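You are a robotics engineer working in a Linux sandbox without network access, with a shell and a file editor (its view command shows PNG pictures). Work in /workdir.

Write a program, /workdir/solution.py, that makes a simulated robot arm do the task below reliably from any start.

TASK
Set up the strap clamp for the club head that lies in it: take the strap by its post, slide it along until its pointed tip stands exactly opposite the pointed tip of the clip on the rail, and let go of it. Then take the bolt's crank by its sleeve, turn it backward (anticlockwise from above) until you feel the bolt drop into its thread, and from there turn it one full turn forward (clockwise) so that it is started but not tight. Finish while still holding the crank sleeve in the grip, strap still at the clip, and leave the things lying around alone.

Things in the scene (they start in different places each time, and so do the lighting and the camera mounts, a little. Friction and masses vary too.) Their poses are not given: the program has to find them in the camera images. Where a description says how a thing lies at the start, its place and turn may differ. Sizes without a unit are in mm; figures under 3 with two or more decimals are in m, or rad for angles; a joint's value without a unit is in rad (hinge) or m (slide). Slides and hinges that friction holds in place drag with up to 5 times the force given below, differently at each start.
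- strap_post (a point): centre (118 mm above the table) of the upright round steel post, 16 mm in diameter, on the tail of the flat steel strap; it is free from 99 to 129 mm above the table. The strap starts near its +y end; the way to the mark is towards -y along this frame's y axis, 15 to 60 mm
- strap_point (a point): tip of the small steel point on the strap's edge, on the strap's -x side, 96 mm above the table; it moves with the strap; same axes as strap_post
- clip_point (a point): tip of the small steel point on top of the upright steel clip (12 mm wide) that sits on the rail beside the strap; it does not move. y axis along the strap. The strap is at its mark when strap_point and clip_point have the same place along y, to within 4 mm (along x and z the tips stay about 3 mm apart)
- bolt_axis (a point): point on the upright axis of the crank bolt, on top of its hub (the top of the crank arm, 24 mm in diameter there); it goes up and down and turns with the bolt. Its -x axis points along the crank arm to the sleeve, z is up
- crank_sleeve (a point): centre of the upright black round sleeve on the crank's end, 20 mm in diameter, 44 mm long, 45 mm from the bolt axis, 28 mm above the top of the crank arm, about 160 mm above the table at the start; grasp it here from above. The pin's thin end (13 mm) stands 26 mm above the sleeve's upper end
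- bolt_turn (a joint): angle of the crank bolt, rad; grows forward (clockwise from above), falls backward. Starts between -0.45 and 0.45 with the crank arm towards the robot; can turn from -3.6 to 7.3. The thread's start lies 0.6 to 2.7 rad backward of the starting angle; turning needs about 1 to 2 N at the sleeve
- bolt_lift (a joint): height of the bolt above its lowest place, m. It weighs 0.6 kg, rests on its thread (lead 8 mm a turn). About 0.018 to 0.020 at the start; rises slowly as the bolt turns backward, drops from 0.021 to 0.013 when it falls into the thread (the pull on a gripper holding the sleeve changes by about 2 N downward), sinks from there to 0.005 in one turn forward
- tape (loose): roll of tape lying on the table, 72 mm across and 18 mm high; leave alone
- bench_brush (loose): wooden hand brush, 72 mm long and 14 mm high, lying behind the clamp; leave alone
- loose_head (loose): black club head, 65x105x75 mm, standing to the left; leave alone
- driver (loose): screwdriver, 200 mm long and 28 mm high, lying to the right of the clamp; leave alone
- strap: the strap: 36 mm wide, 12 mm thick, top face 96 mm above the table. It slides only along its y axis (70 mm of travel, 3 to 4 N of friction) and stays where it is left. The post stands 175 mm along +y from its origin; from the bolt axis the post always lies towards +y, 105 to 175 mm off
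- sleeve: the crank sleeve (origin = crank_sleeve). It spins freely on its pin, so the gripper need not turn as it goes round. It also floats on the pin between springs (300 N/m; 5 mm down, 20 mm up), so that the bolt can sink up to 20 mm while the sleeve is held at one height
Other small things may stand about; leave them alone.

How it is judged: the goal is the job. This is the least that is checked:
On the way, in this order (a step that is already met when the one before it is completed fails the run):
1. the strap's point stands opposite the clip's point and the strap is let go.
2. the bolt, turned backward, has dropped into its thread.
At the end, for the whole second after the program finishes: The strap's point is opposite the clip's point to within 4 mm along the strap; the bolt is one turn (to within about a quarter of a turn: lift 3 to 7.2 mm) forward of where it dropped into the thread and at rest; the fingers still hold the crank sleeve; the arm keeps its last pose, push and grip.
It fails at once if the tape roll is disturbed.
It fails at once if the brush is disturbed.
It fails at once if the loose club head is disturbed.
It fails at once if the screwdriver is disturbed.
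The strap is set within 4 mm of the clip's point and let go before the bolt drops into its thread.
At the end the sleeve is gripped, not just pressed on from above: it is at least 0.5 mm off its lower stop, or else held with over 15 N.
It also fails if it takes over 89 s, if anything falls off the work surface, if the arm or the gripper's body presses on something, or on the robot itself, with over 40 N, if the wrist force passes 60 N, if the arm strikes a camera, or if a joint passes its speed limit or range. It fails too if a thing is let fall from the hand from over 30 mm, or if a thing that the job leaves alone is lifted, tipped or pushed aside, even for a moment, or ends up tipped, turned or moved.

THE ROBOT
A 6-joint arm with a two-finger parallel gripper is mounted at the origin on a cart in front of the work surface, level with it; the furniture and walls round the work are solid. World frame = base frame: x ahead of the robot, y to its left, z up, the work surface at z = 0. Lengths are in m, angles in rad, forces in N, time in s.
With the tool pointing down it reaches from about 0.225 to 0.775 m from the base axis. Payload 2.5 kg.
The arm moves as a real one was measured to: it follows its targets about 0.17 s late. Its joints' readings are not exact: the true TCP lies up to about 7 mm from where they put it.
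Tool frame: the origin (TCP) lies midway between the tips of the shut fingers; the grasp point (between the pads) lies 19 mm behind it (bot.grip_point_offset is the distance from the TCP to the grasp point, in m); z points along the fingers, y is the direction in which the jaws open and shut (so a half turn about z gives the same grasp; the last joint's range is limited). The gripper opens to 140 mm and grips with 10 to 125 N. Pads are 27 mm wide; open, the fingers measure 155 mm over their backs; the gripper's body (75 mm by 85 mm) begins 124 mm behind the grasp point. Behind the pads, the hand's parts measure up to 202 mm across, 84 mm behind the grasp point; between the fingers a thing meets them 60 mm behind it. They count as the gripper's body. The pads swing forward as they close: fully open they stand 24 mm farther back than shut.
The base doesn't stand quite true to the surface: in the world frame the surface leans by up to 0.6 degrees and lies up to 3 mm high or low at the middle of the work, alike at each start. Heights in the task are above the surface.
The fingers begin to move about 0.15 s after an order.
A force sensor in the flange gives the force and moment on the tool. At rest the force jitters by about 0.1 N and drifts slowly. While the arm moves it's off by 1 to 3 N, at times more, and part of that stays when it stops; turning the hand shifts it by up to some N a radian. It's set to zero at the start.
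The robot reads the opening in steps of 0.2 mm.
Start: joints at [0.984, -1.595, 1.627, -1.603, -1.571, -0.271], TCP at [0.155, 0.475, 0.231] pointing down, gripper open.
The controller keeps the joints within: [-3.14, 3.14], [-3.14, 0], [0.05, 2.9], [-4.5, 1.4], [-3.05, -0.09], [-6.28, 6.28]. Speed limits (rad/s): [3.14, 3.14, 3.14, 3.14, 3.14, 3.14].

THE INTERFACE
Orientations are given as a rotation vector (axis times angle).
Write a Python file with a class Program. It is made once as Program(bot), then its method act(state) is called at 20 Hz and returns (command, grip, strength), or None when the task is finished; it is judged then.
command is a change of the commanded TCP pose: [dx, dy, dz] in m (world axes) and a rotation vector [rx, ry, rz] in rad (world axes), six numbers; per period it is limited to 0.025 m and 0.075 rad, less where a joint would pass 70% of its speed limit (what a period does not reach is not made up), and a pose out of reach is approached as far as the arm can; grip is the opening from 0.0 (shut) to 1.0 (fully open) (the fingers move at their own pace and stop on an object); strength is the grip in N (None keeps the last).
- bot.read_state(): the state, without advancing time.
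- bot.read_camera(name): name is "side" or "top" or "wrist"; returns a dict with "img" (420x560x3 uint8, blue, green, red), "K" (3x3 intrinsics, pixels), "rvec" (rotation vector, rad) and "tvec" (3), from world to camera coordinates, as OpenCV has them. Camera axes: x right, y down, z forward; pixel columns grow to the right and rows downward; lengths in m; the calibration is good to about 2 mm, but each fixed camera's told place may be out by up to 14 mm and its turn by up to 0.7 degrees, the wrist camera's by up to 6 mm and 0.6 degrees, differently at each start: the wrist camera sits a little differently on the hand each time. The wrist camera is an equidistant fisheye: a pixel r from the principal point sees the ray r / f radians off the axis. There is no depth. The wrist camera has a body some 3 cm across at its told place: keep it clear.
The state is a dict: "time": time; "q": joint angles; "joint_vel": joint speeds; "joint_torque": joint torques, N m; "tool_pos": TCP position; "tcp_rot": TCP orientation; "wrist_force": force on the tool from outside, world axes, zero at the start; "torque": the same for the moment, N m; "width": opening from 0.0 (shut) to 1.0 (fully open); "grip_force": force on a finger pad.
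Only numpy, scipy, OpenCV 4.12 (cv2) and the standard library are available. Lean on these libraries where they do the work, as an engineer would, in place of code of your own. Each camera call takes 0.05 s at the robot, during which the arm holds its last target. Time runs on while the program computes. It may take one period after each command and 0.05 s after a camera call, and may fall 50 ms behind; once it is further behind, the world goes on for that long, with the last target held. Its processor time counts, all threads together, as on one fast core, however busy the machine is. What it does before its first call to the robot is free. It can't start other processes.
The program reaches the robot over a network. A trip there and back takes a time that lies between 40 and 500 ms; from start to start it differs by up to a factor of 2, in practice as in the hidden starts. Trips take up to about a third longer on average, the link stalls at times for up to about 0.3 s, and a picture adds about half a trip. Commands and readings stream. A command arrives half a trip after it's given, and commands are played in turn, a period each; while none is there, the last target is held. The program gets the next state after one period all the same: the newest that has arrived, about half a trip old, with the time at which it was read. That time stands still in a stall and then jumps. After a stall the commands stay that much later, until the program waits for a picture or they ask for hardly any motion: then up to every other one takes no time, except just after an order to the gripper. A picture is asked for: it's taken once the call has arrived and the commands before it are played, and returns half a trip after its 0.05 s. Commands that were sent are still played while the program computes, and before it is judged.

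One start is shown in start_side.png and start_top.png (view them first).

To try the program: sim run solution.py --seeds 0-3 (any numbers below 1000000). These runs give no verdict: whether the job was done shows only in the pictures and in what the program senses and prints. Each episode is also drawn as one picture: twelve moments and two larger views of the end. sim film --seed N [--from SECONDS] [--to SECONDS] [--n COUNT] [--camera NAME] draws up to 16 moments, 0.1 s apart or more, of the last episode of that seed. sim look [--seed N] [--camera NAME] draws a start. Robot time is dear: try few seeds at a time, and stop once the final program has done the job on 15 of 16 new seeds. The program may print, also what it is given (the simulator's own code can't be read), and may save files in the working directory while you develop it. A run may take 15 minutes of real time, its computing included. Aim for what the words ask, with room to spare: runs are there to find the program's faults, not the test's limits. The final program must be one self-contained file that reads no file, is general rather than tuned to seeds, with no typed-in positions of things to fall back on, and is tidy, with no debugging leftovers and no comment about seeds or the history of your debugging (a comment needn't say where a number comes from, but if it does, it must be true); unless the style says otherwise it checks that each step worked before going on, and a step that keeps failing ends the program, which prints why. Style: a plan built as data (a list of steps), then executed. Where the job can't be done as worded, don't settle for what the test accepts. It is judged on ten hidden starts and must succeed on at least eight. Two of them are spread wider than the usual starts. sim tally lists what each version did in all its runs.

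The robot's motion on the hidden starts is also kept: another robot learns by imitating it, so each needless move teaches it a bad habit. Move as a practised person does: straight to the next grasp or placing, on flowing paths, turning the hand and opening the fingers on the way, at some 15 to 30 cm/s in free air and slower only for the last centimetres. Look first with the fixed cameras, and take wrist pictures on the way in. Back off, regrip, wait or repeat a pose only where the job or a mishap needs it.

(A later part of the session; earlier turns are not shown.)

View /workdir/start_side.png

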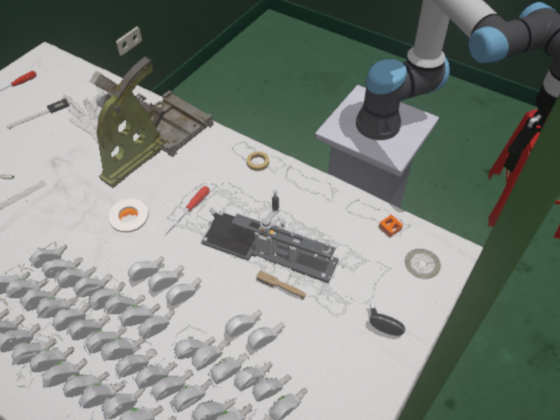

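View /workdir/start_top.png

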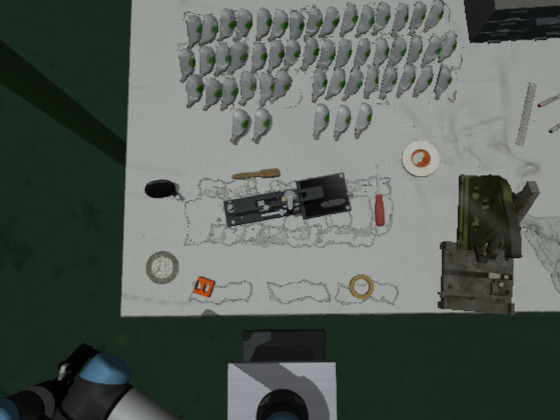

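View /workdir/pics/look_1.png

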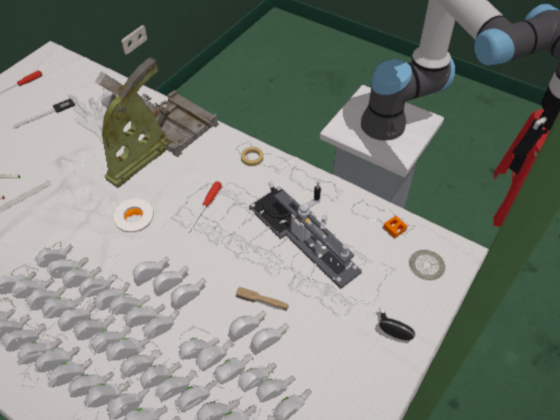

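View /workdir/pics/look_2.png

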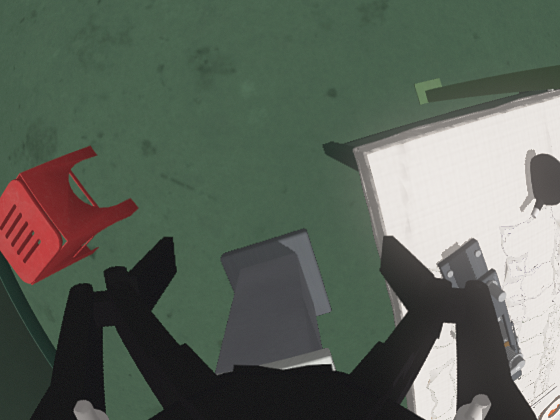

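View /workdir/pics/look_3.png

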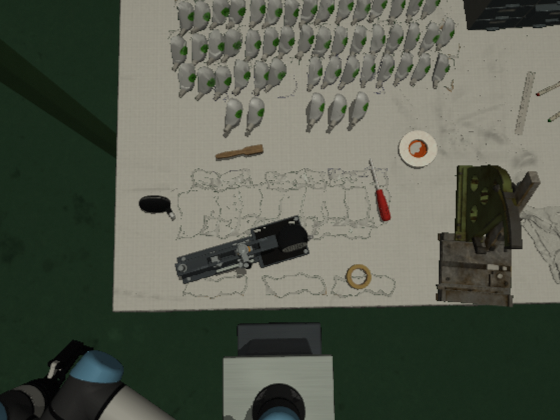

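```bash
cd /workdir; mkdir -p data; cat > probe0.py <<'E'
import numpy as np, cv2, pickle, glob
from scipy.spatial.transform import Rotation as R
class Program:
    def __init__(s,bot): s.bot=bot
    def act(s,st):
        d={n:s.bot.read_camera(n) for n in ('top','side','wrist')}
        d['st']=st
        k=len(glob.glob('/workdir/data/s*.pkl'))
        key=int(abs(d['top']['tvec'].ravel()[0])*1e7)%100000
        pickle.dump(d,open('/workdir/data/s%05d.pkl'%key,'wb'))
        np.set_printoptions(precision=4,suppress=True)
        print('key',key,s.bot.grip_point_offset, st['time'], s.bot.read_state()['time'])
        for n in ('top','side','wrist'):
            c=d[n];Rm=cv2.Rodrigues(np.array(c['rvec']))[0];p=-Rm.T@np.ravel(c['tvec'])
            print(n,p,np.array(c['K'])[[0,0,1],[0,2,2]])
        T=R.from_rotvec(st['tcp_rot']).as_matrix()
        print(T.T@(p-st['tool_pos']),(T.T@Rm.T).ravel(),T.ravel())
        return None
E
sim run probe0.py --seeds 0-11
```

```text
seed 0: ran (2.0 s)
  peaks (forces smoothed over 0.04 s; joint_speed as a share of its limit): {'wrist_N': 0.03, 'joint_speed': 0.0}
  printed:
    key 36128 0.0188 0.0 0.6417
    top [0.4078 0.0034 1.4233] [474.3844 285.105  210.7832]
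    side [1.3427 0.4965 1.3073] [556.7042 279.1522 208.0055]
    wrist [0.1733 0.5517 0.4556] [325.1923 274.9324 207.2267]
    [ 0.0782 -0.0066 -0.2244] [ 0.0007 -0.9728 -0.2317  1.      0.001  -0.0012  0.0014 -0.2317  0.9728] [ 0.3106  0.9506 -0.      0.9506 -0.3106 -0.     -0.      0.     -1.    ]
seed 1: ran (2.0 s)
  peaks (forces smoothed over 0.04 s; joint_speed as a share of its limit): {'wrist_N': 0.03, 'joint_speed': 0.0}
  printed:
    key 17471 0.0188 0.0 0.6417
    top [ 0.3977 -0.0043  1.4125] [474.3844 285.105  210.7832]
    side [1.3605 0.5008 1.3314] [556.7042 279.1522 208.0055]
    wrist [0.1733 0.5517 0.4556] [325.1923 274.9324 207.2267]
    [ 0.0782 -0.0066 -0.2244] [ 0.0007 -0.9728 -0.2317  1.      0.001  -0.0012  0.0014 -0.2317  0.9728] [ 0.3106  0.9505  0.      0.9505 -0.3106  0.      0.      0.     -1.    ]
seed 2: ran (2.0 s)
  peaks (forces smoothed over 0.04 s; joint_speed as a share of its limit): {'wrist_N': 0.03, 'joint_speed': 0.0}
  printed:
    key 31797 0.0188 0.0 0.6417
    top [ 0.391  -0.0155  1.4503] [474.3844 285.105  210.7832]
    side [1.3678 0.5007 1.3279] [556.7042 279.1522 208.0055]
    wrist [0.1733 0.5517 0.4556] [325.1923 274.9324 207.2267]
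    [ 0.0782 -0.0066 -0.2244] [ 0.0007 -0.9728 -0.2316  1.      0.001  -0.0012  0.0014 -0.2316  0.9728] [ 0.3106  0.9505  0.      0.9505 -0.3106 -0.     -0.      0.     -1.    ]
seed 3: ran (1.96 s)
  peaks (forces smoothed over 0.04 s; joint_speed as a share of its limit): {'wrist_N': 0.03, 'joint_speed': 0.0}
  printed:
    key 72403 0.0188 0.0 0.6083
    top [ 0.4053 -0.0155  1.4436] [474.3844 285.105  210.7832]
    side [1.3421 0.5018 1.326 ] [556.7042 279.1522 208.0055]
    wrist [0.1733 0.5517 0.4556] [325.1923 274.9324 207.2267]
    [ 0.0782 -0.0066 -0.2244] [ 0.0007 -0.9728 -0.2317  1.      0.001  -0.0012  0.0014 -0.2317  0.9728] [ 0.3106  0.9506 -0.      0.9506 -0.3106  0.      0.     -0.     -1.    ]
seed 4: ran (1.91 s)
  peaks (forces smoothed over 0.04 s; joint_speed as a share of its limit): {'wrist_N': 0.03, 'joint_speed': 0.0}
  printed:
    key 25668 0.0188 0.0 0.5583
    top [ 0.4015 -0.0073  1.4056] [474.3844 285.105  210.7832]
    side [1.3492 0.4993 1.3322] [556.7042 279.1522 208.0055]
    wrist [0.1733 0.5517 0.4556] [325.1923 274.9324 207.2267]
    [ 0.0782 -0.0066 -0.2244] [ 0.0007 -0.9728 -0.2316  1.      0.001  -0.0012  0.0014 -0.2316  0.9728] [ 0.3106  0.9505 -0.      0.9505 -0.3106 -0.     -0.     -0.     -1.    ]
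seed 5: ran (2.07 s)
  peaks (forces smoothed over 0.04 s; joint_speed as a share of its limit): {'wrist_N': 0.03, 'joint_speed': 0.0}
  printed:
    key 69404 0.0188 0.0 0.6917
    top [ 0.3785 -0.0085  1.438 ] [474.3844 285.105  210.7832]
    side [1.3671 0.4898 1.3218] [556.7042 279.1522 208.0055]
    wrist [0.1733 0.5517 0.4556] [325.1923 274.9324 207.2267]
    [ 0.0782 -0.0066 -0.2244] [ 0.0006 -0.9728 -0.2317  1.      0.001  -0.0012  0.0014 -0.2317  0.9728] [ 0.3105  0.9506  0.      0.9506 -0.3105  0.      0.     -0.     -1.    ]
seed 6: ran (1.99 s)
  peaks (forces smoothed over 0.04 s; joint_speed as a share of its limit): {'wrist_N': 0.03, 'joint_speed': 0.0}
  printed:
    key 54886 0.0188 0.0 0.6333
    top [ 0.3827 -0.0252  1.4446] [474.3844 285.105  210.7832]
    side [1.3423 0.4991 1.3378] [556.7042 279.1522 208.0055]
    wrist [0.1733 0.5517 0.4556] [325.1923 274.9324 207.2267]
    [ 0.0782 -0.0066 -0.2244] [ 0.0007 -0.9728 -0.2317  1.      0.001  -0.0012  0.0014 -0.2317  0.9728] [ 0.3106  0.9505  0.      0.9505 -0.3106  0.      0.      0.     -1.    ]
seed 7: ran (2.21 s)
  peaks (forces smoothed over 0.04 s; joint_speed as a share of its limit): {'wrist_N': 0.03, 'joint_speed': 0.0}
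  printed:
    key 68268 0.0188 0.0 0.825
    top [0.397  0.0003 1.4112] [474.3844 285.105  210.7832]
    side [1.3426 0.482  1.3065] [556.7042 279.1522 208.0055]
    wrist [0.1733 0.5517 0.4556] [325.1923 274.9324 207.2267]
    [ 0.0782 -0.0066 -0.2244] [ 0.0007 -0.9728 -0.2317  1.      0.001  -0.0012  0.0014 -0.2317  0.9728] [ 0.3106  0.9505  0.      0.9505 -0.3106  0.      0.     -0.     -1.    ]
seed 8: ran (2.1 s)
  peaks (forces smoothed over 0.04 s; joint_speed as a share of its limit): {'wrist_N': 0.03, 'joint_speed': 0.0}
  printed:
    key 62541 0.0188 0.0 0.725
    top [ 0.3772 -0.0058  1.4377] [474.3844 285.105  210.7832]
    side [1.369  0.5003 1.3299] [556.7042 279.1522 208.0055]
    wrist [0.1733 0.5517 0.4556] [325.1923 274.9324 207.2267]
    [ 0.0782 -0.0066 -0.2244] [ 0.0007 -0.9728 -0.2317  1.      0.001  -0.0012  0.0014 -0.2317  0.9728] [ 0.3106  0.9505 -0.      0.9505 -0.3106  0.      0.     -0.     -1.    ]
seed 9: ran (2.08 s)
  peaks (forces smoothed over 0.04 s; joint_speed as a share of its limit): {'wrist_N': 0.03, 'joint_speed': 0.0}
  printed:
    key 17051 0.0188 0.0 0.7083
    top [ 0.3811 -0.0088  1.4403] [474.3844 285.105  210.7832]
    side [1.36   0.4794 1.3116] [556.7042 279.1522 208.0055]
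    wrist [0.1733 0.5517 0.4556] [325.1923 274.9324 207.2267]
    [ 0.0782 -0.0066 -0.2244] [ 0.0007 -0.9728 -0.2316  1.      0.001  -0.0012  0.0014 -0.2316  0.9728] [ 0.3106  0.9506 -0.      0.9506 -0.3106 -0.     -0.      0.     -1.    ]
seed 10: ran (2.18 s)
  peaks (forces smoothed over 0.04 s; joint_speed as a share of its limit): {'wrist_N': 0.03, 'joint_speed': 0.0}
  printed:
    key 79475 0.0188 0.0 0.8
    top [ 0.3917 -0.0169  1.4445] [474.3844 285.105  210.7832]
    side [1.3567 0.5237 1.3123] [556.7042 279.1522 208.0055]
    wrist [0.1733 0.5517 0.4556] [325.1923 274.9324 207.2267]
    [ 0.0782 -0.0066 -0.2244] [ 0.0007 -0.9728 -0.2317  1.      0.001  -0.0012  0.0014 -0.2317  0.9728] [ 0.3106  0.9506 -0.      0.9506 -0.3106 -0.     -0.     -0.     -1.    ]
seed 11: ran (2.13 s)
  peaks (forces smoothed over 0.04 s; joint_speed as a share of its limit): {'wrist_N': 0.03, 'joint_speed': 0.0}
  printed:
    key 20821 0.0188 0.0 0.75
    top [ 0.375  -0.0102  1.4137] [474.3844 285.105  210.7832]
    side [1.3508 0.4931 1.3211] [556.7042 279.1522 208.0055]
    wrist [0.1733 0.5517 0.4556] [325.1923 274.9324 207.2267]
    [ 0.0782 -0.0066 -0.2244] [ 0.0007 -0.9728 -0.2317  1.      0.001  -0.0012  0.0014 -0.2317  0.9728] [ 0.3106  0.9505  0.      0.9505 -0.3106  0.      0.      0.     -1.    ]
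12 run
```

```bash
cd /workdir; cat > ortho.py <<'E'
import numpy as np, cv2, pickle
keys=[36128,17471,31797,72403,25668,69404,54886,68268,62541,17051,79475,20821]
def proj(c,P,fish=False):
    Rm=cv2.Rodrigues(np.array(c['rvec'],float))[0];K=np.array(c['K'])
    X=P@Rm.T+np.ravel(c['tvec'])
    if fish:
        r=np.hypot(X[...,0],X[...,1]);s=np.arctan2(r,X[...,2])/np.maximum(r,1e-9)
    else: s=1/X[...,2]
    return np.stack([K[0,0]*X[...,0]*s+K[0,2],K[1,1]*X[...,1]*s+K[1,2]],-1)
def ortho(c,x0,x1,y0,y1,z,res,fish=False):
    X,Y=np.meshgrid(np.arange(x1,x0,-res),np.arange(y1,y0,-res),indexing='ij')
    uv=proj(c,np.stack([X,Y,X*0+z],-1),fish).astype(np.float32)
    return cv2.remap(c['img'],uv[...,0],uv[...,1],cv2.INTER_CUBIC)
if __name__=='__main__':
    D=[pickle.load(open('data/s%05d.pkl'%k,'rb')) for k in keys]
    ims=[ortho(d['top'],.3,.7,-.27,.29,.096,.001) for d in D]
    cv2.imwrite('z.png',np.vstack([np.hstack(ims[i:i+3]) for i in range(0,12,3)]))
    ims=[cv2.resize(d['side']['img'][160:320,170:394],None,fx=2.5,fy=2.5,interpolation=cv2.INTER_CUBIC) for d in D]
    cv2.imwrite('z2.png',np.vstack([np.hstack(ims[i:i+3]) for i in range(0,12,3)]))
E
python3 ortho.py
```

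View /workdir/z.png

View /workdir/z2.png

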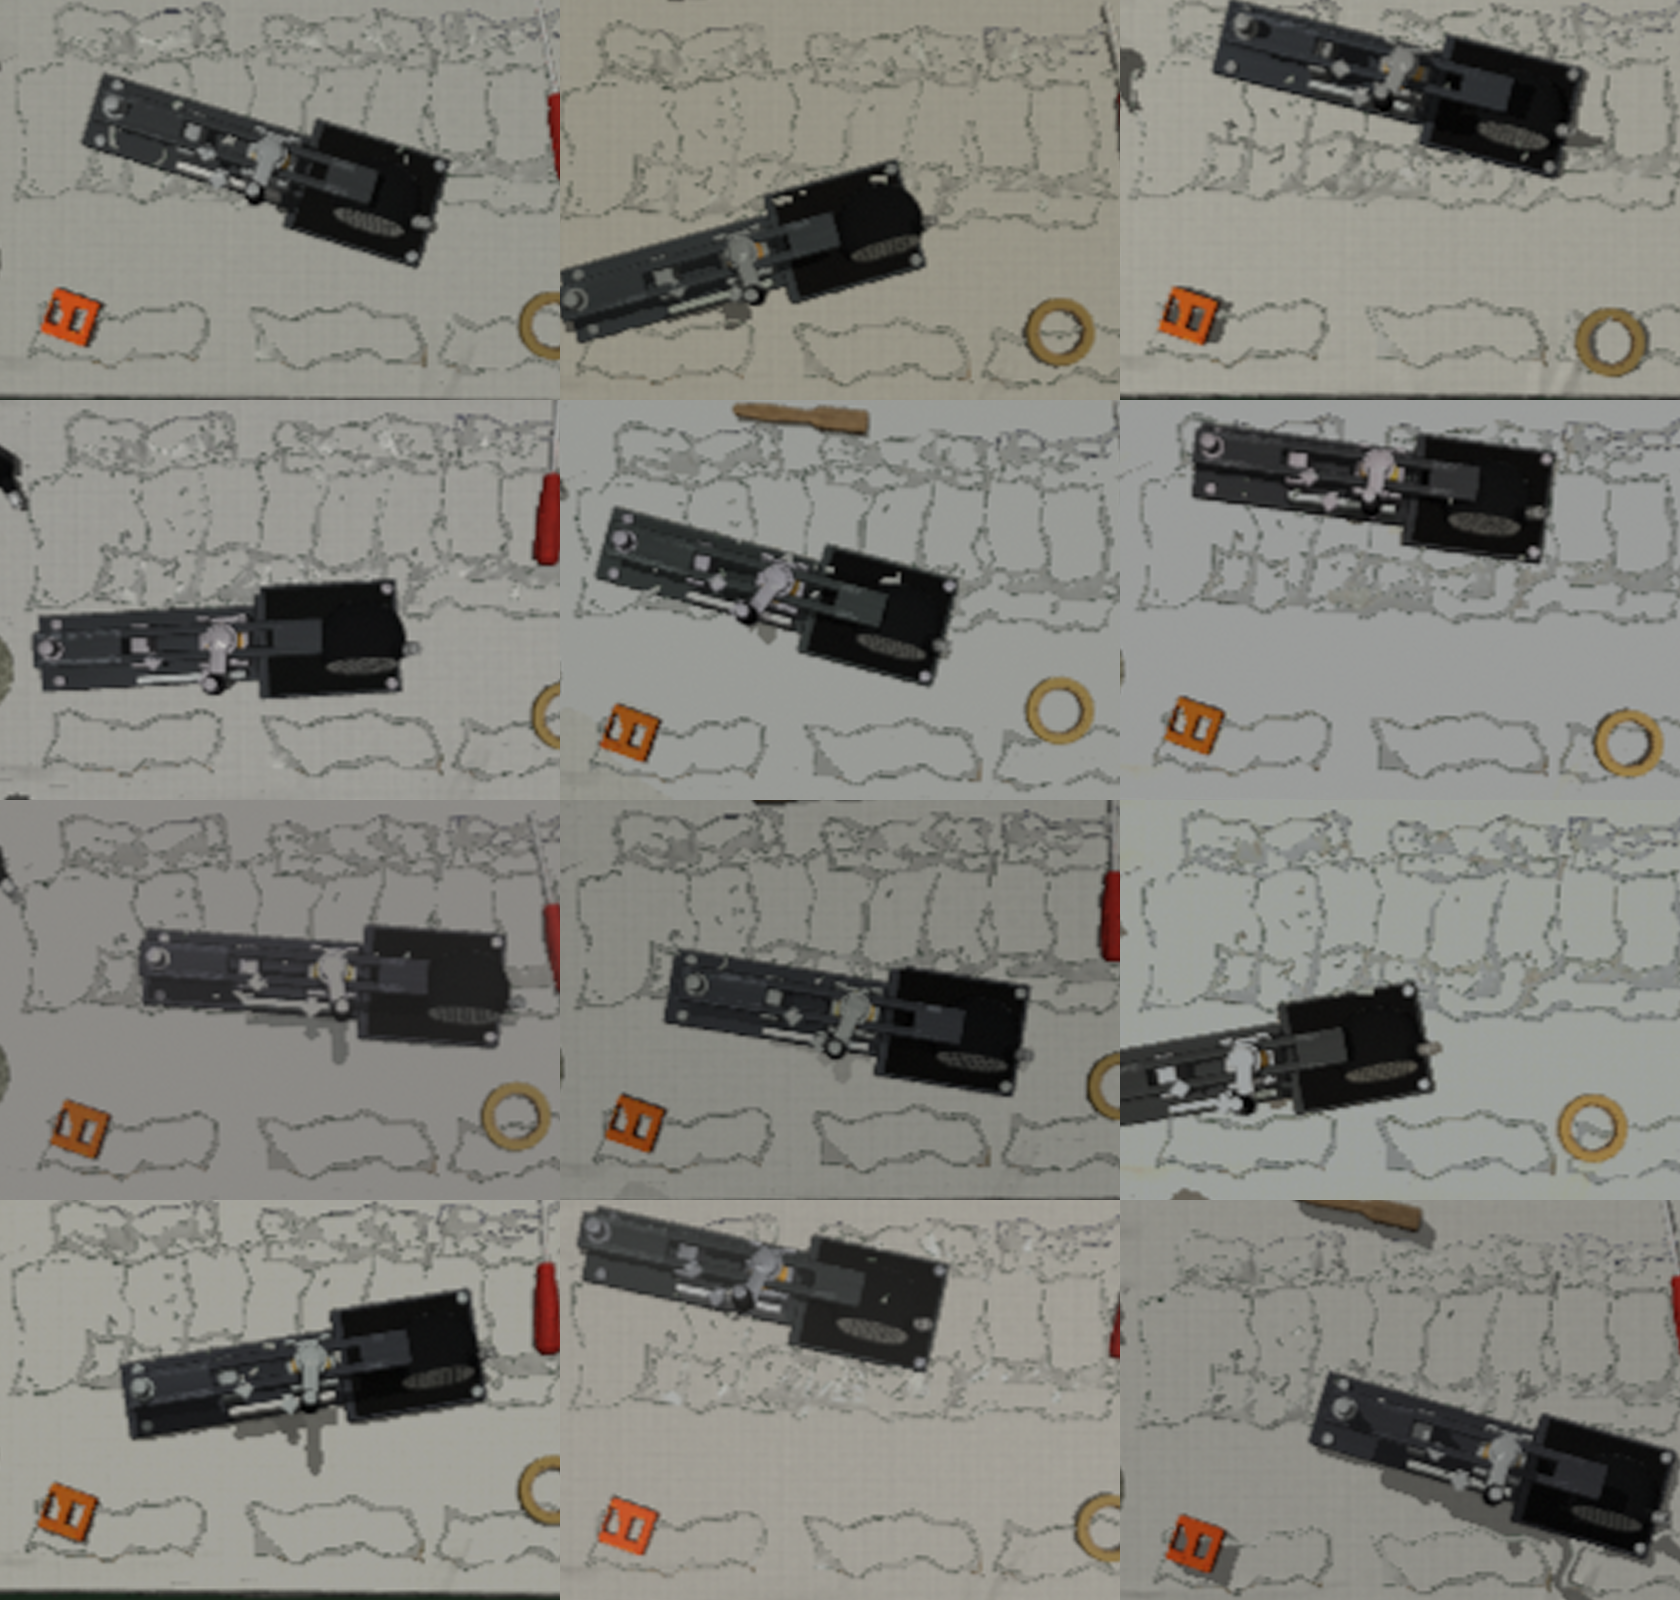

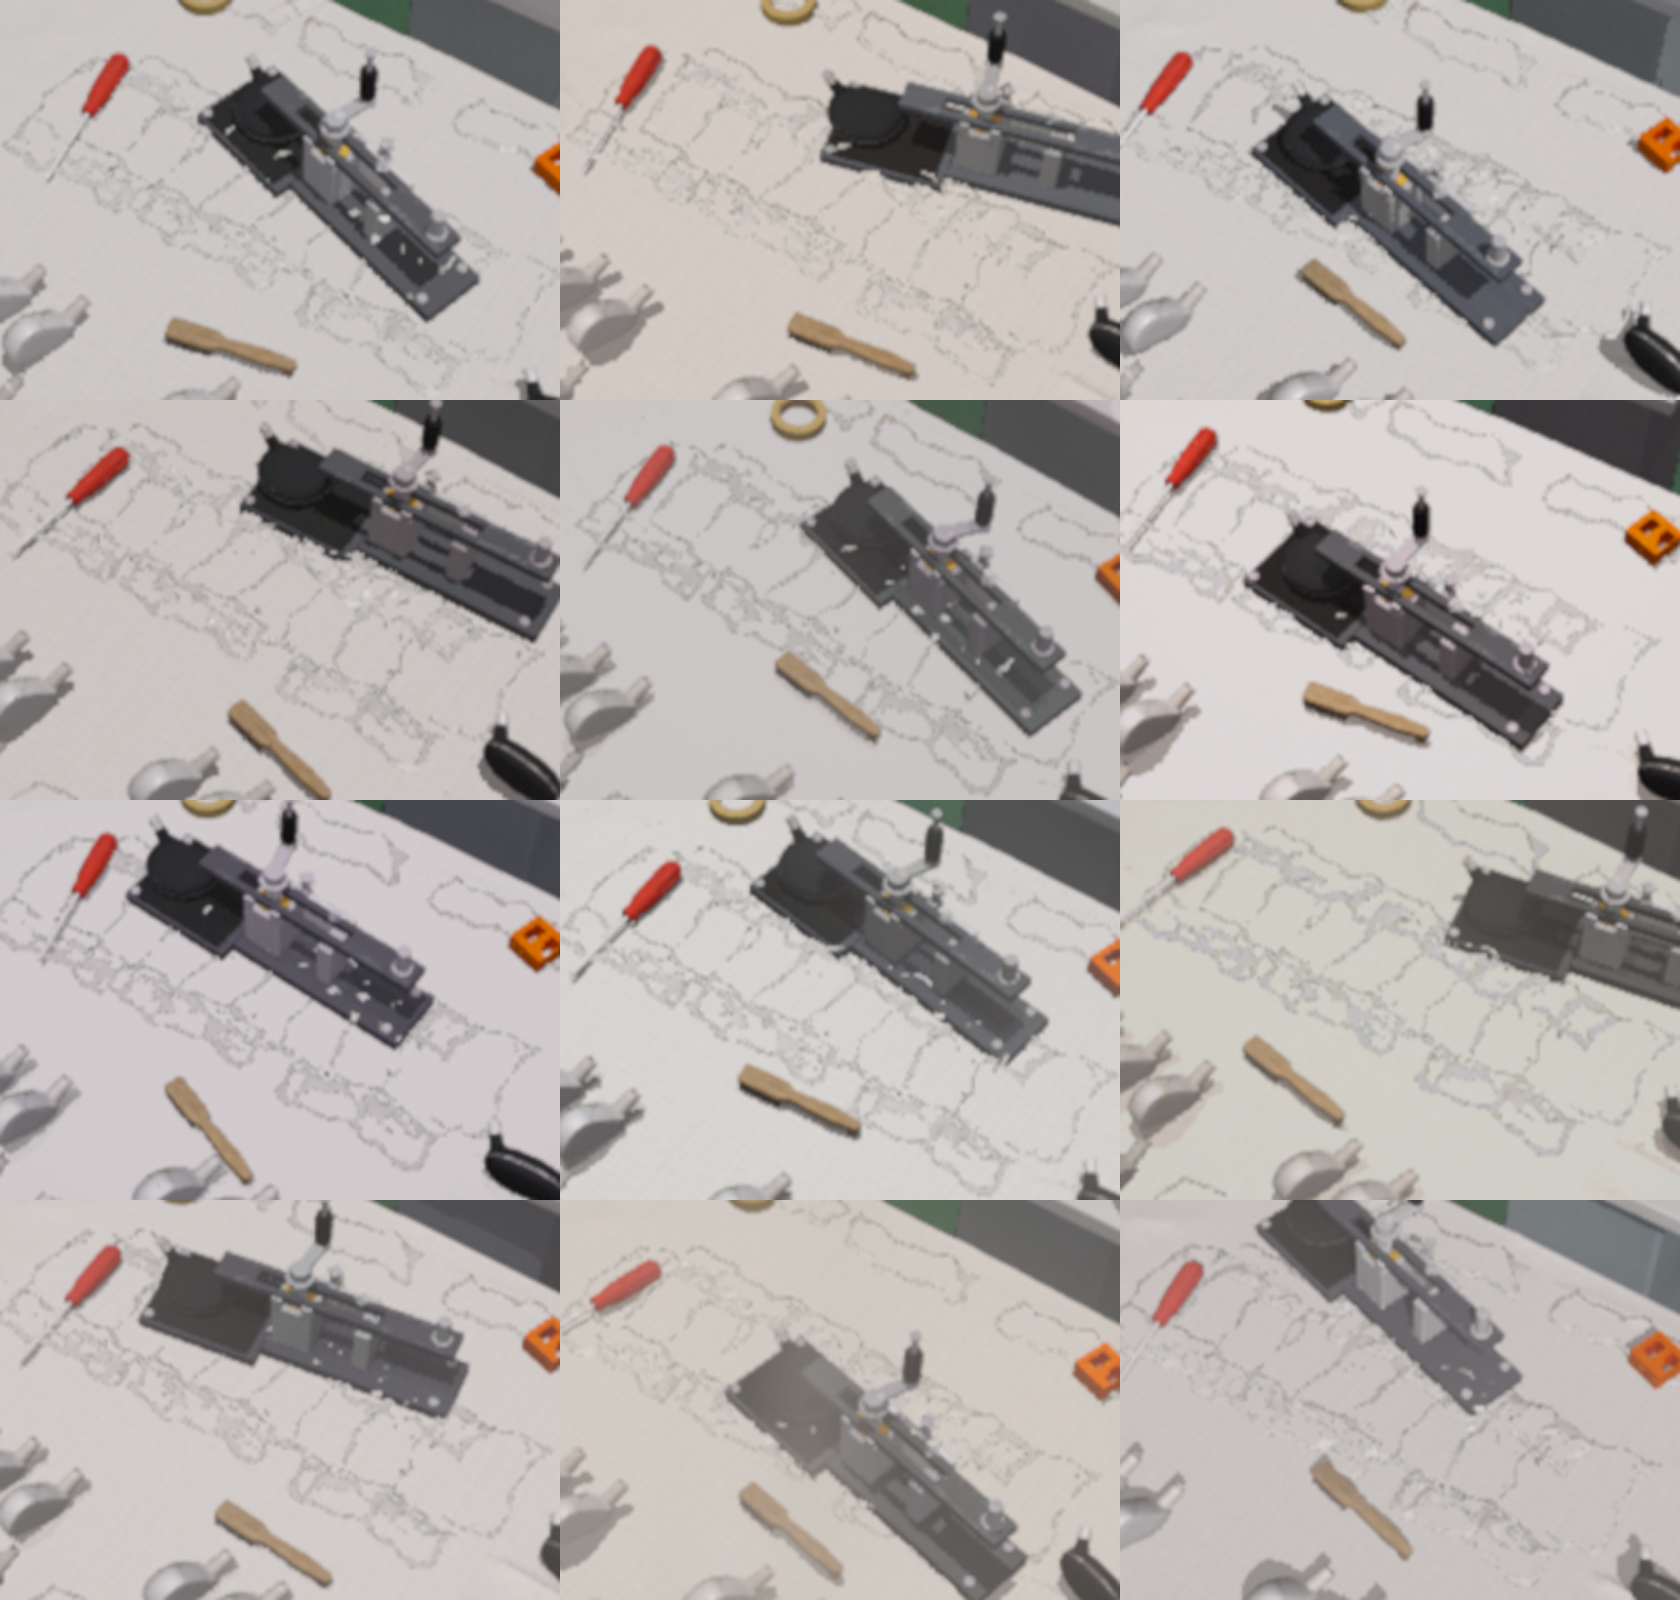

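```bash
cd /workdir; cat > probe1.py <<'E'
import numpy as np, cv2, pickle
from scipy.spatial.transform import Rotation as R
class Program:
    def __init__(s,bot): s.bot=bot; s.g=None
    def act(s,st):
        s.st=st
        if s.g is None:
            s.p=np.array(st['tool_pos']);T=R.from_rotvec(st['tcp_rot']).as_matrix();s.yaw=np.arctan2(T[1,0],T[0,0]);s.g=s.run();s.w=1
        return next(s.g,None)
    def go(s,p,yaw):
        d=np.array(p)-s.p;dy=yaw-s.yaw
        n=int(max(np.linalg.norm(d)/.2,abs(dy)/.8,.5)*20)
        u=np.diff(.5-.5*np.cos(np.linspace(0,np.pi,n+1)))
        for k in u: yield (np.r_[d*k,0,0,dy*k],s.w,20)
        s.p=np.array(p);s.yaw=yaw
        for k in range(10): yield (np.zeros(6),s.w,20)
    def run(s):
        out=[];pi=np.pi
        for p,yaw,w in [((.40,.25,.25),pi,.4),((.452,.238,.19),pi,.4),((.452,.238,.15),pi,.4),((.452,.16,.23),pi,.4),((.42,.08,.23),pi,.4),((.52,.10,.22),pi,1),((.37,.10,.22),pi,1),((.46,-.03,.22),pi,1),
                        ((.452,.16,.22),1.5*pi,1),((.452,.238,.22),1.5*pi,.4),((.452,.238,.15),1.5*pi,.4)]:
            s.w=w
            yield from s.go(p,yaw)
            c=s.bot.read_camera('wrist');c['st']=s.bot.read_state();out.append(c)
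            print(np.round(c['st']['tool_pos']-s.p,4),np.round(c['st']['wrist_force'],2),c['st']['width'])
        pickle.dump(out,open('/workdir/data/survey.pkl','wb'))
E
sim run probe1.py --seeds 3; python3 -c "
import pickle,cv2,numpy as np
o=pickle.load(open('data/survey.pkl','rb'));ims=[c['img'] for c in o];ims.append(ims[0]*0)
cv2.imwrite('z.png',np.vstack([np.hstack(ims[i:i+3]) for i in range(0,12,3)]))"
```

View /workdir/z.png

```text
seed 3: ran (18.79 s)
  peaks (forces smoothed over 0.04 s; joint_speed as a share of its limit): {'wrist_N': 1.68, 'joint_speed': 0.55}
  printed:
    [0. 0. 0.] [-2.41 -0.62  0.01] 0.39940714285714285
    [ 0. -0.  0.] [-1.98 -0.1  -0.13] 0.39940714285714285
    [ 0. -0.  0.] [-1.96 -0.38 -0.39] 0.39940714285714285
    [ 0.  0. -0.] [-1.87  0.09 -0.03] 0.39940714285714285
    [0. 0. 0.] [-1.79 -0.41 -0.24] 0.39940714285714285
    [-0. -0. -0.] [-2.31 -0.43 -0.28] 1.0003499999999999
    [ 0. -0.  0.] [-1.98 -0.34 -0.41] 1.0003499999999999
    [ 0.  0. -0.] [-1.78 -0.36 -0.46] 1.0003499999999999
    [ 0. -0. -0.] [-1.68 -2.   -0.46] 1.0003499999999999
    [ 0. -0.  0.] [-1.34 -2.5  -0.18] 0.39940714285714285
    [ 0. -0.  0.] [-1.36 -1.79  0.46] 0.39940714285714285
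seed 3 drawn, picture: /workdir/pics/film_13_3.png
1 run
```

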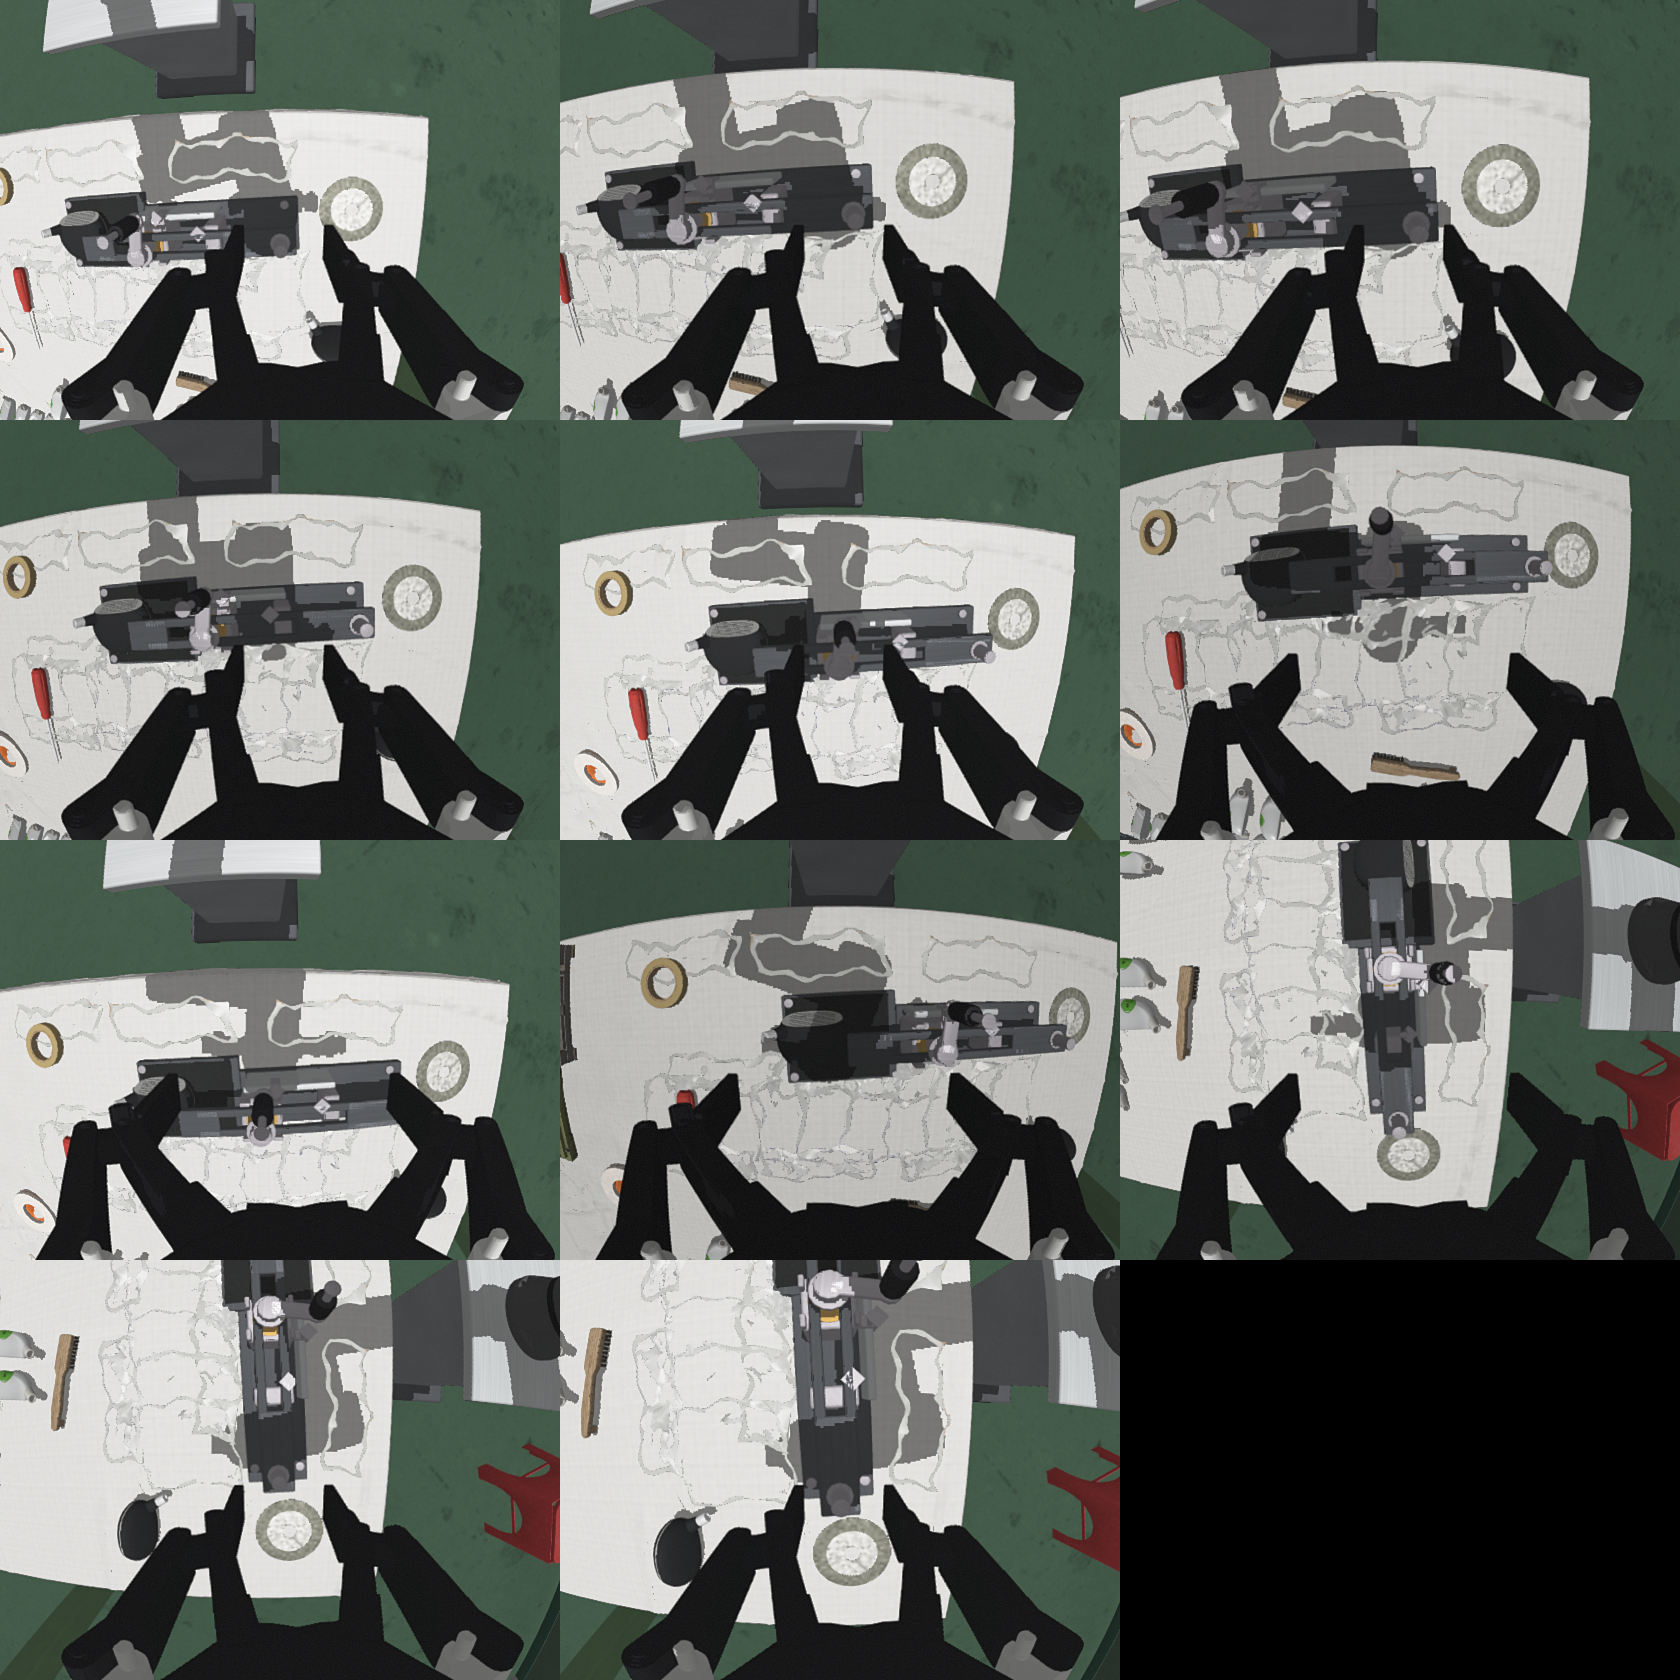

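```bash
cd /workdir; python3 -c "
import pickle,cv2,numpy as np
from ortho import *
o=pickle.load(open('data/survey.pkl','rb'))
g=lambda i:(255*(i/255.)**.6).astype(np.uint8)
ims=[g(ortho(o[i],.385,.505,.02,.27,.096,.0003,True)) for i in (0,1,2,3,4,5,6,8,9,10)]
cv2.imwrite('z.png',np.vstack([np.hstack(ims[i:i+2]) for i in range(0,10,2)]))
cv2.imwrite('z2.png',np.vstack([g(cv2.resize(o[i]['img'][y:y+130,x:x+280],None,fx=5,fy=5,interpolation=cv2.INTER_CUBIC)) for i,x,y in ((0,40,160),(2,50,150))]+[g(cv2.resize(np.rot90(o[10]['img'][0:280,230:360]),None,fx=5,fy=5,interpolation=cv2.INTER_CUBIC))]))"
```

View /workdir/z.png

View /workdir/z2.png

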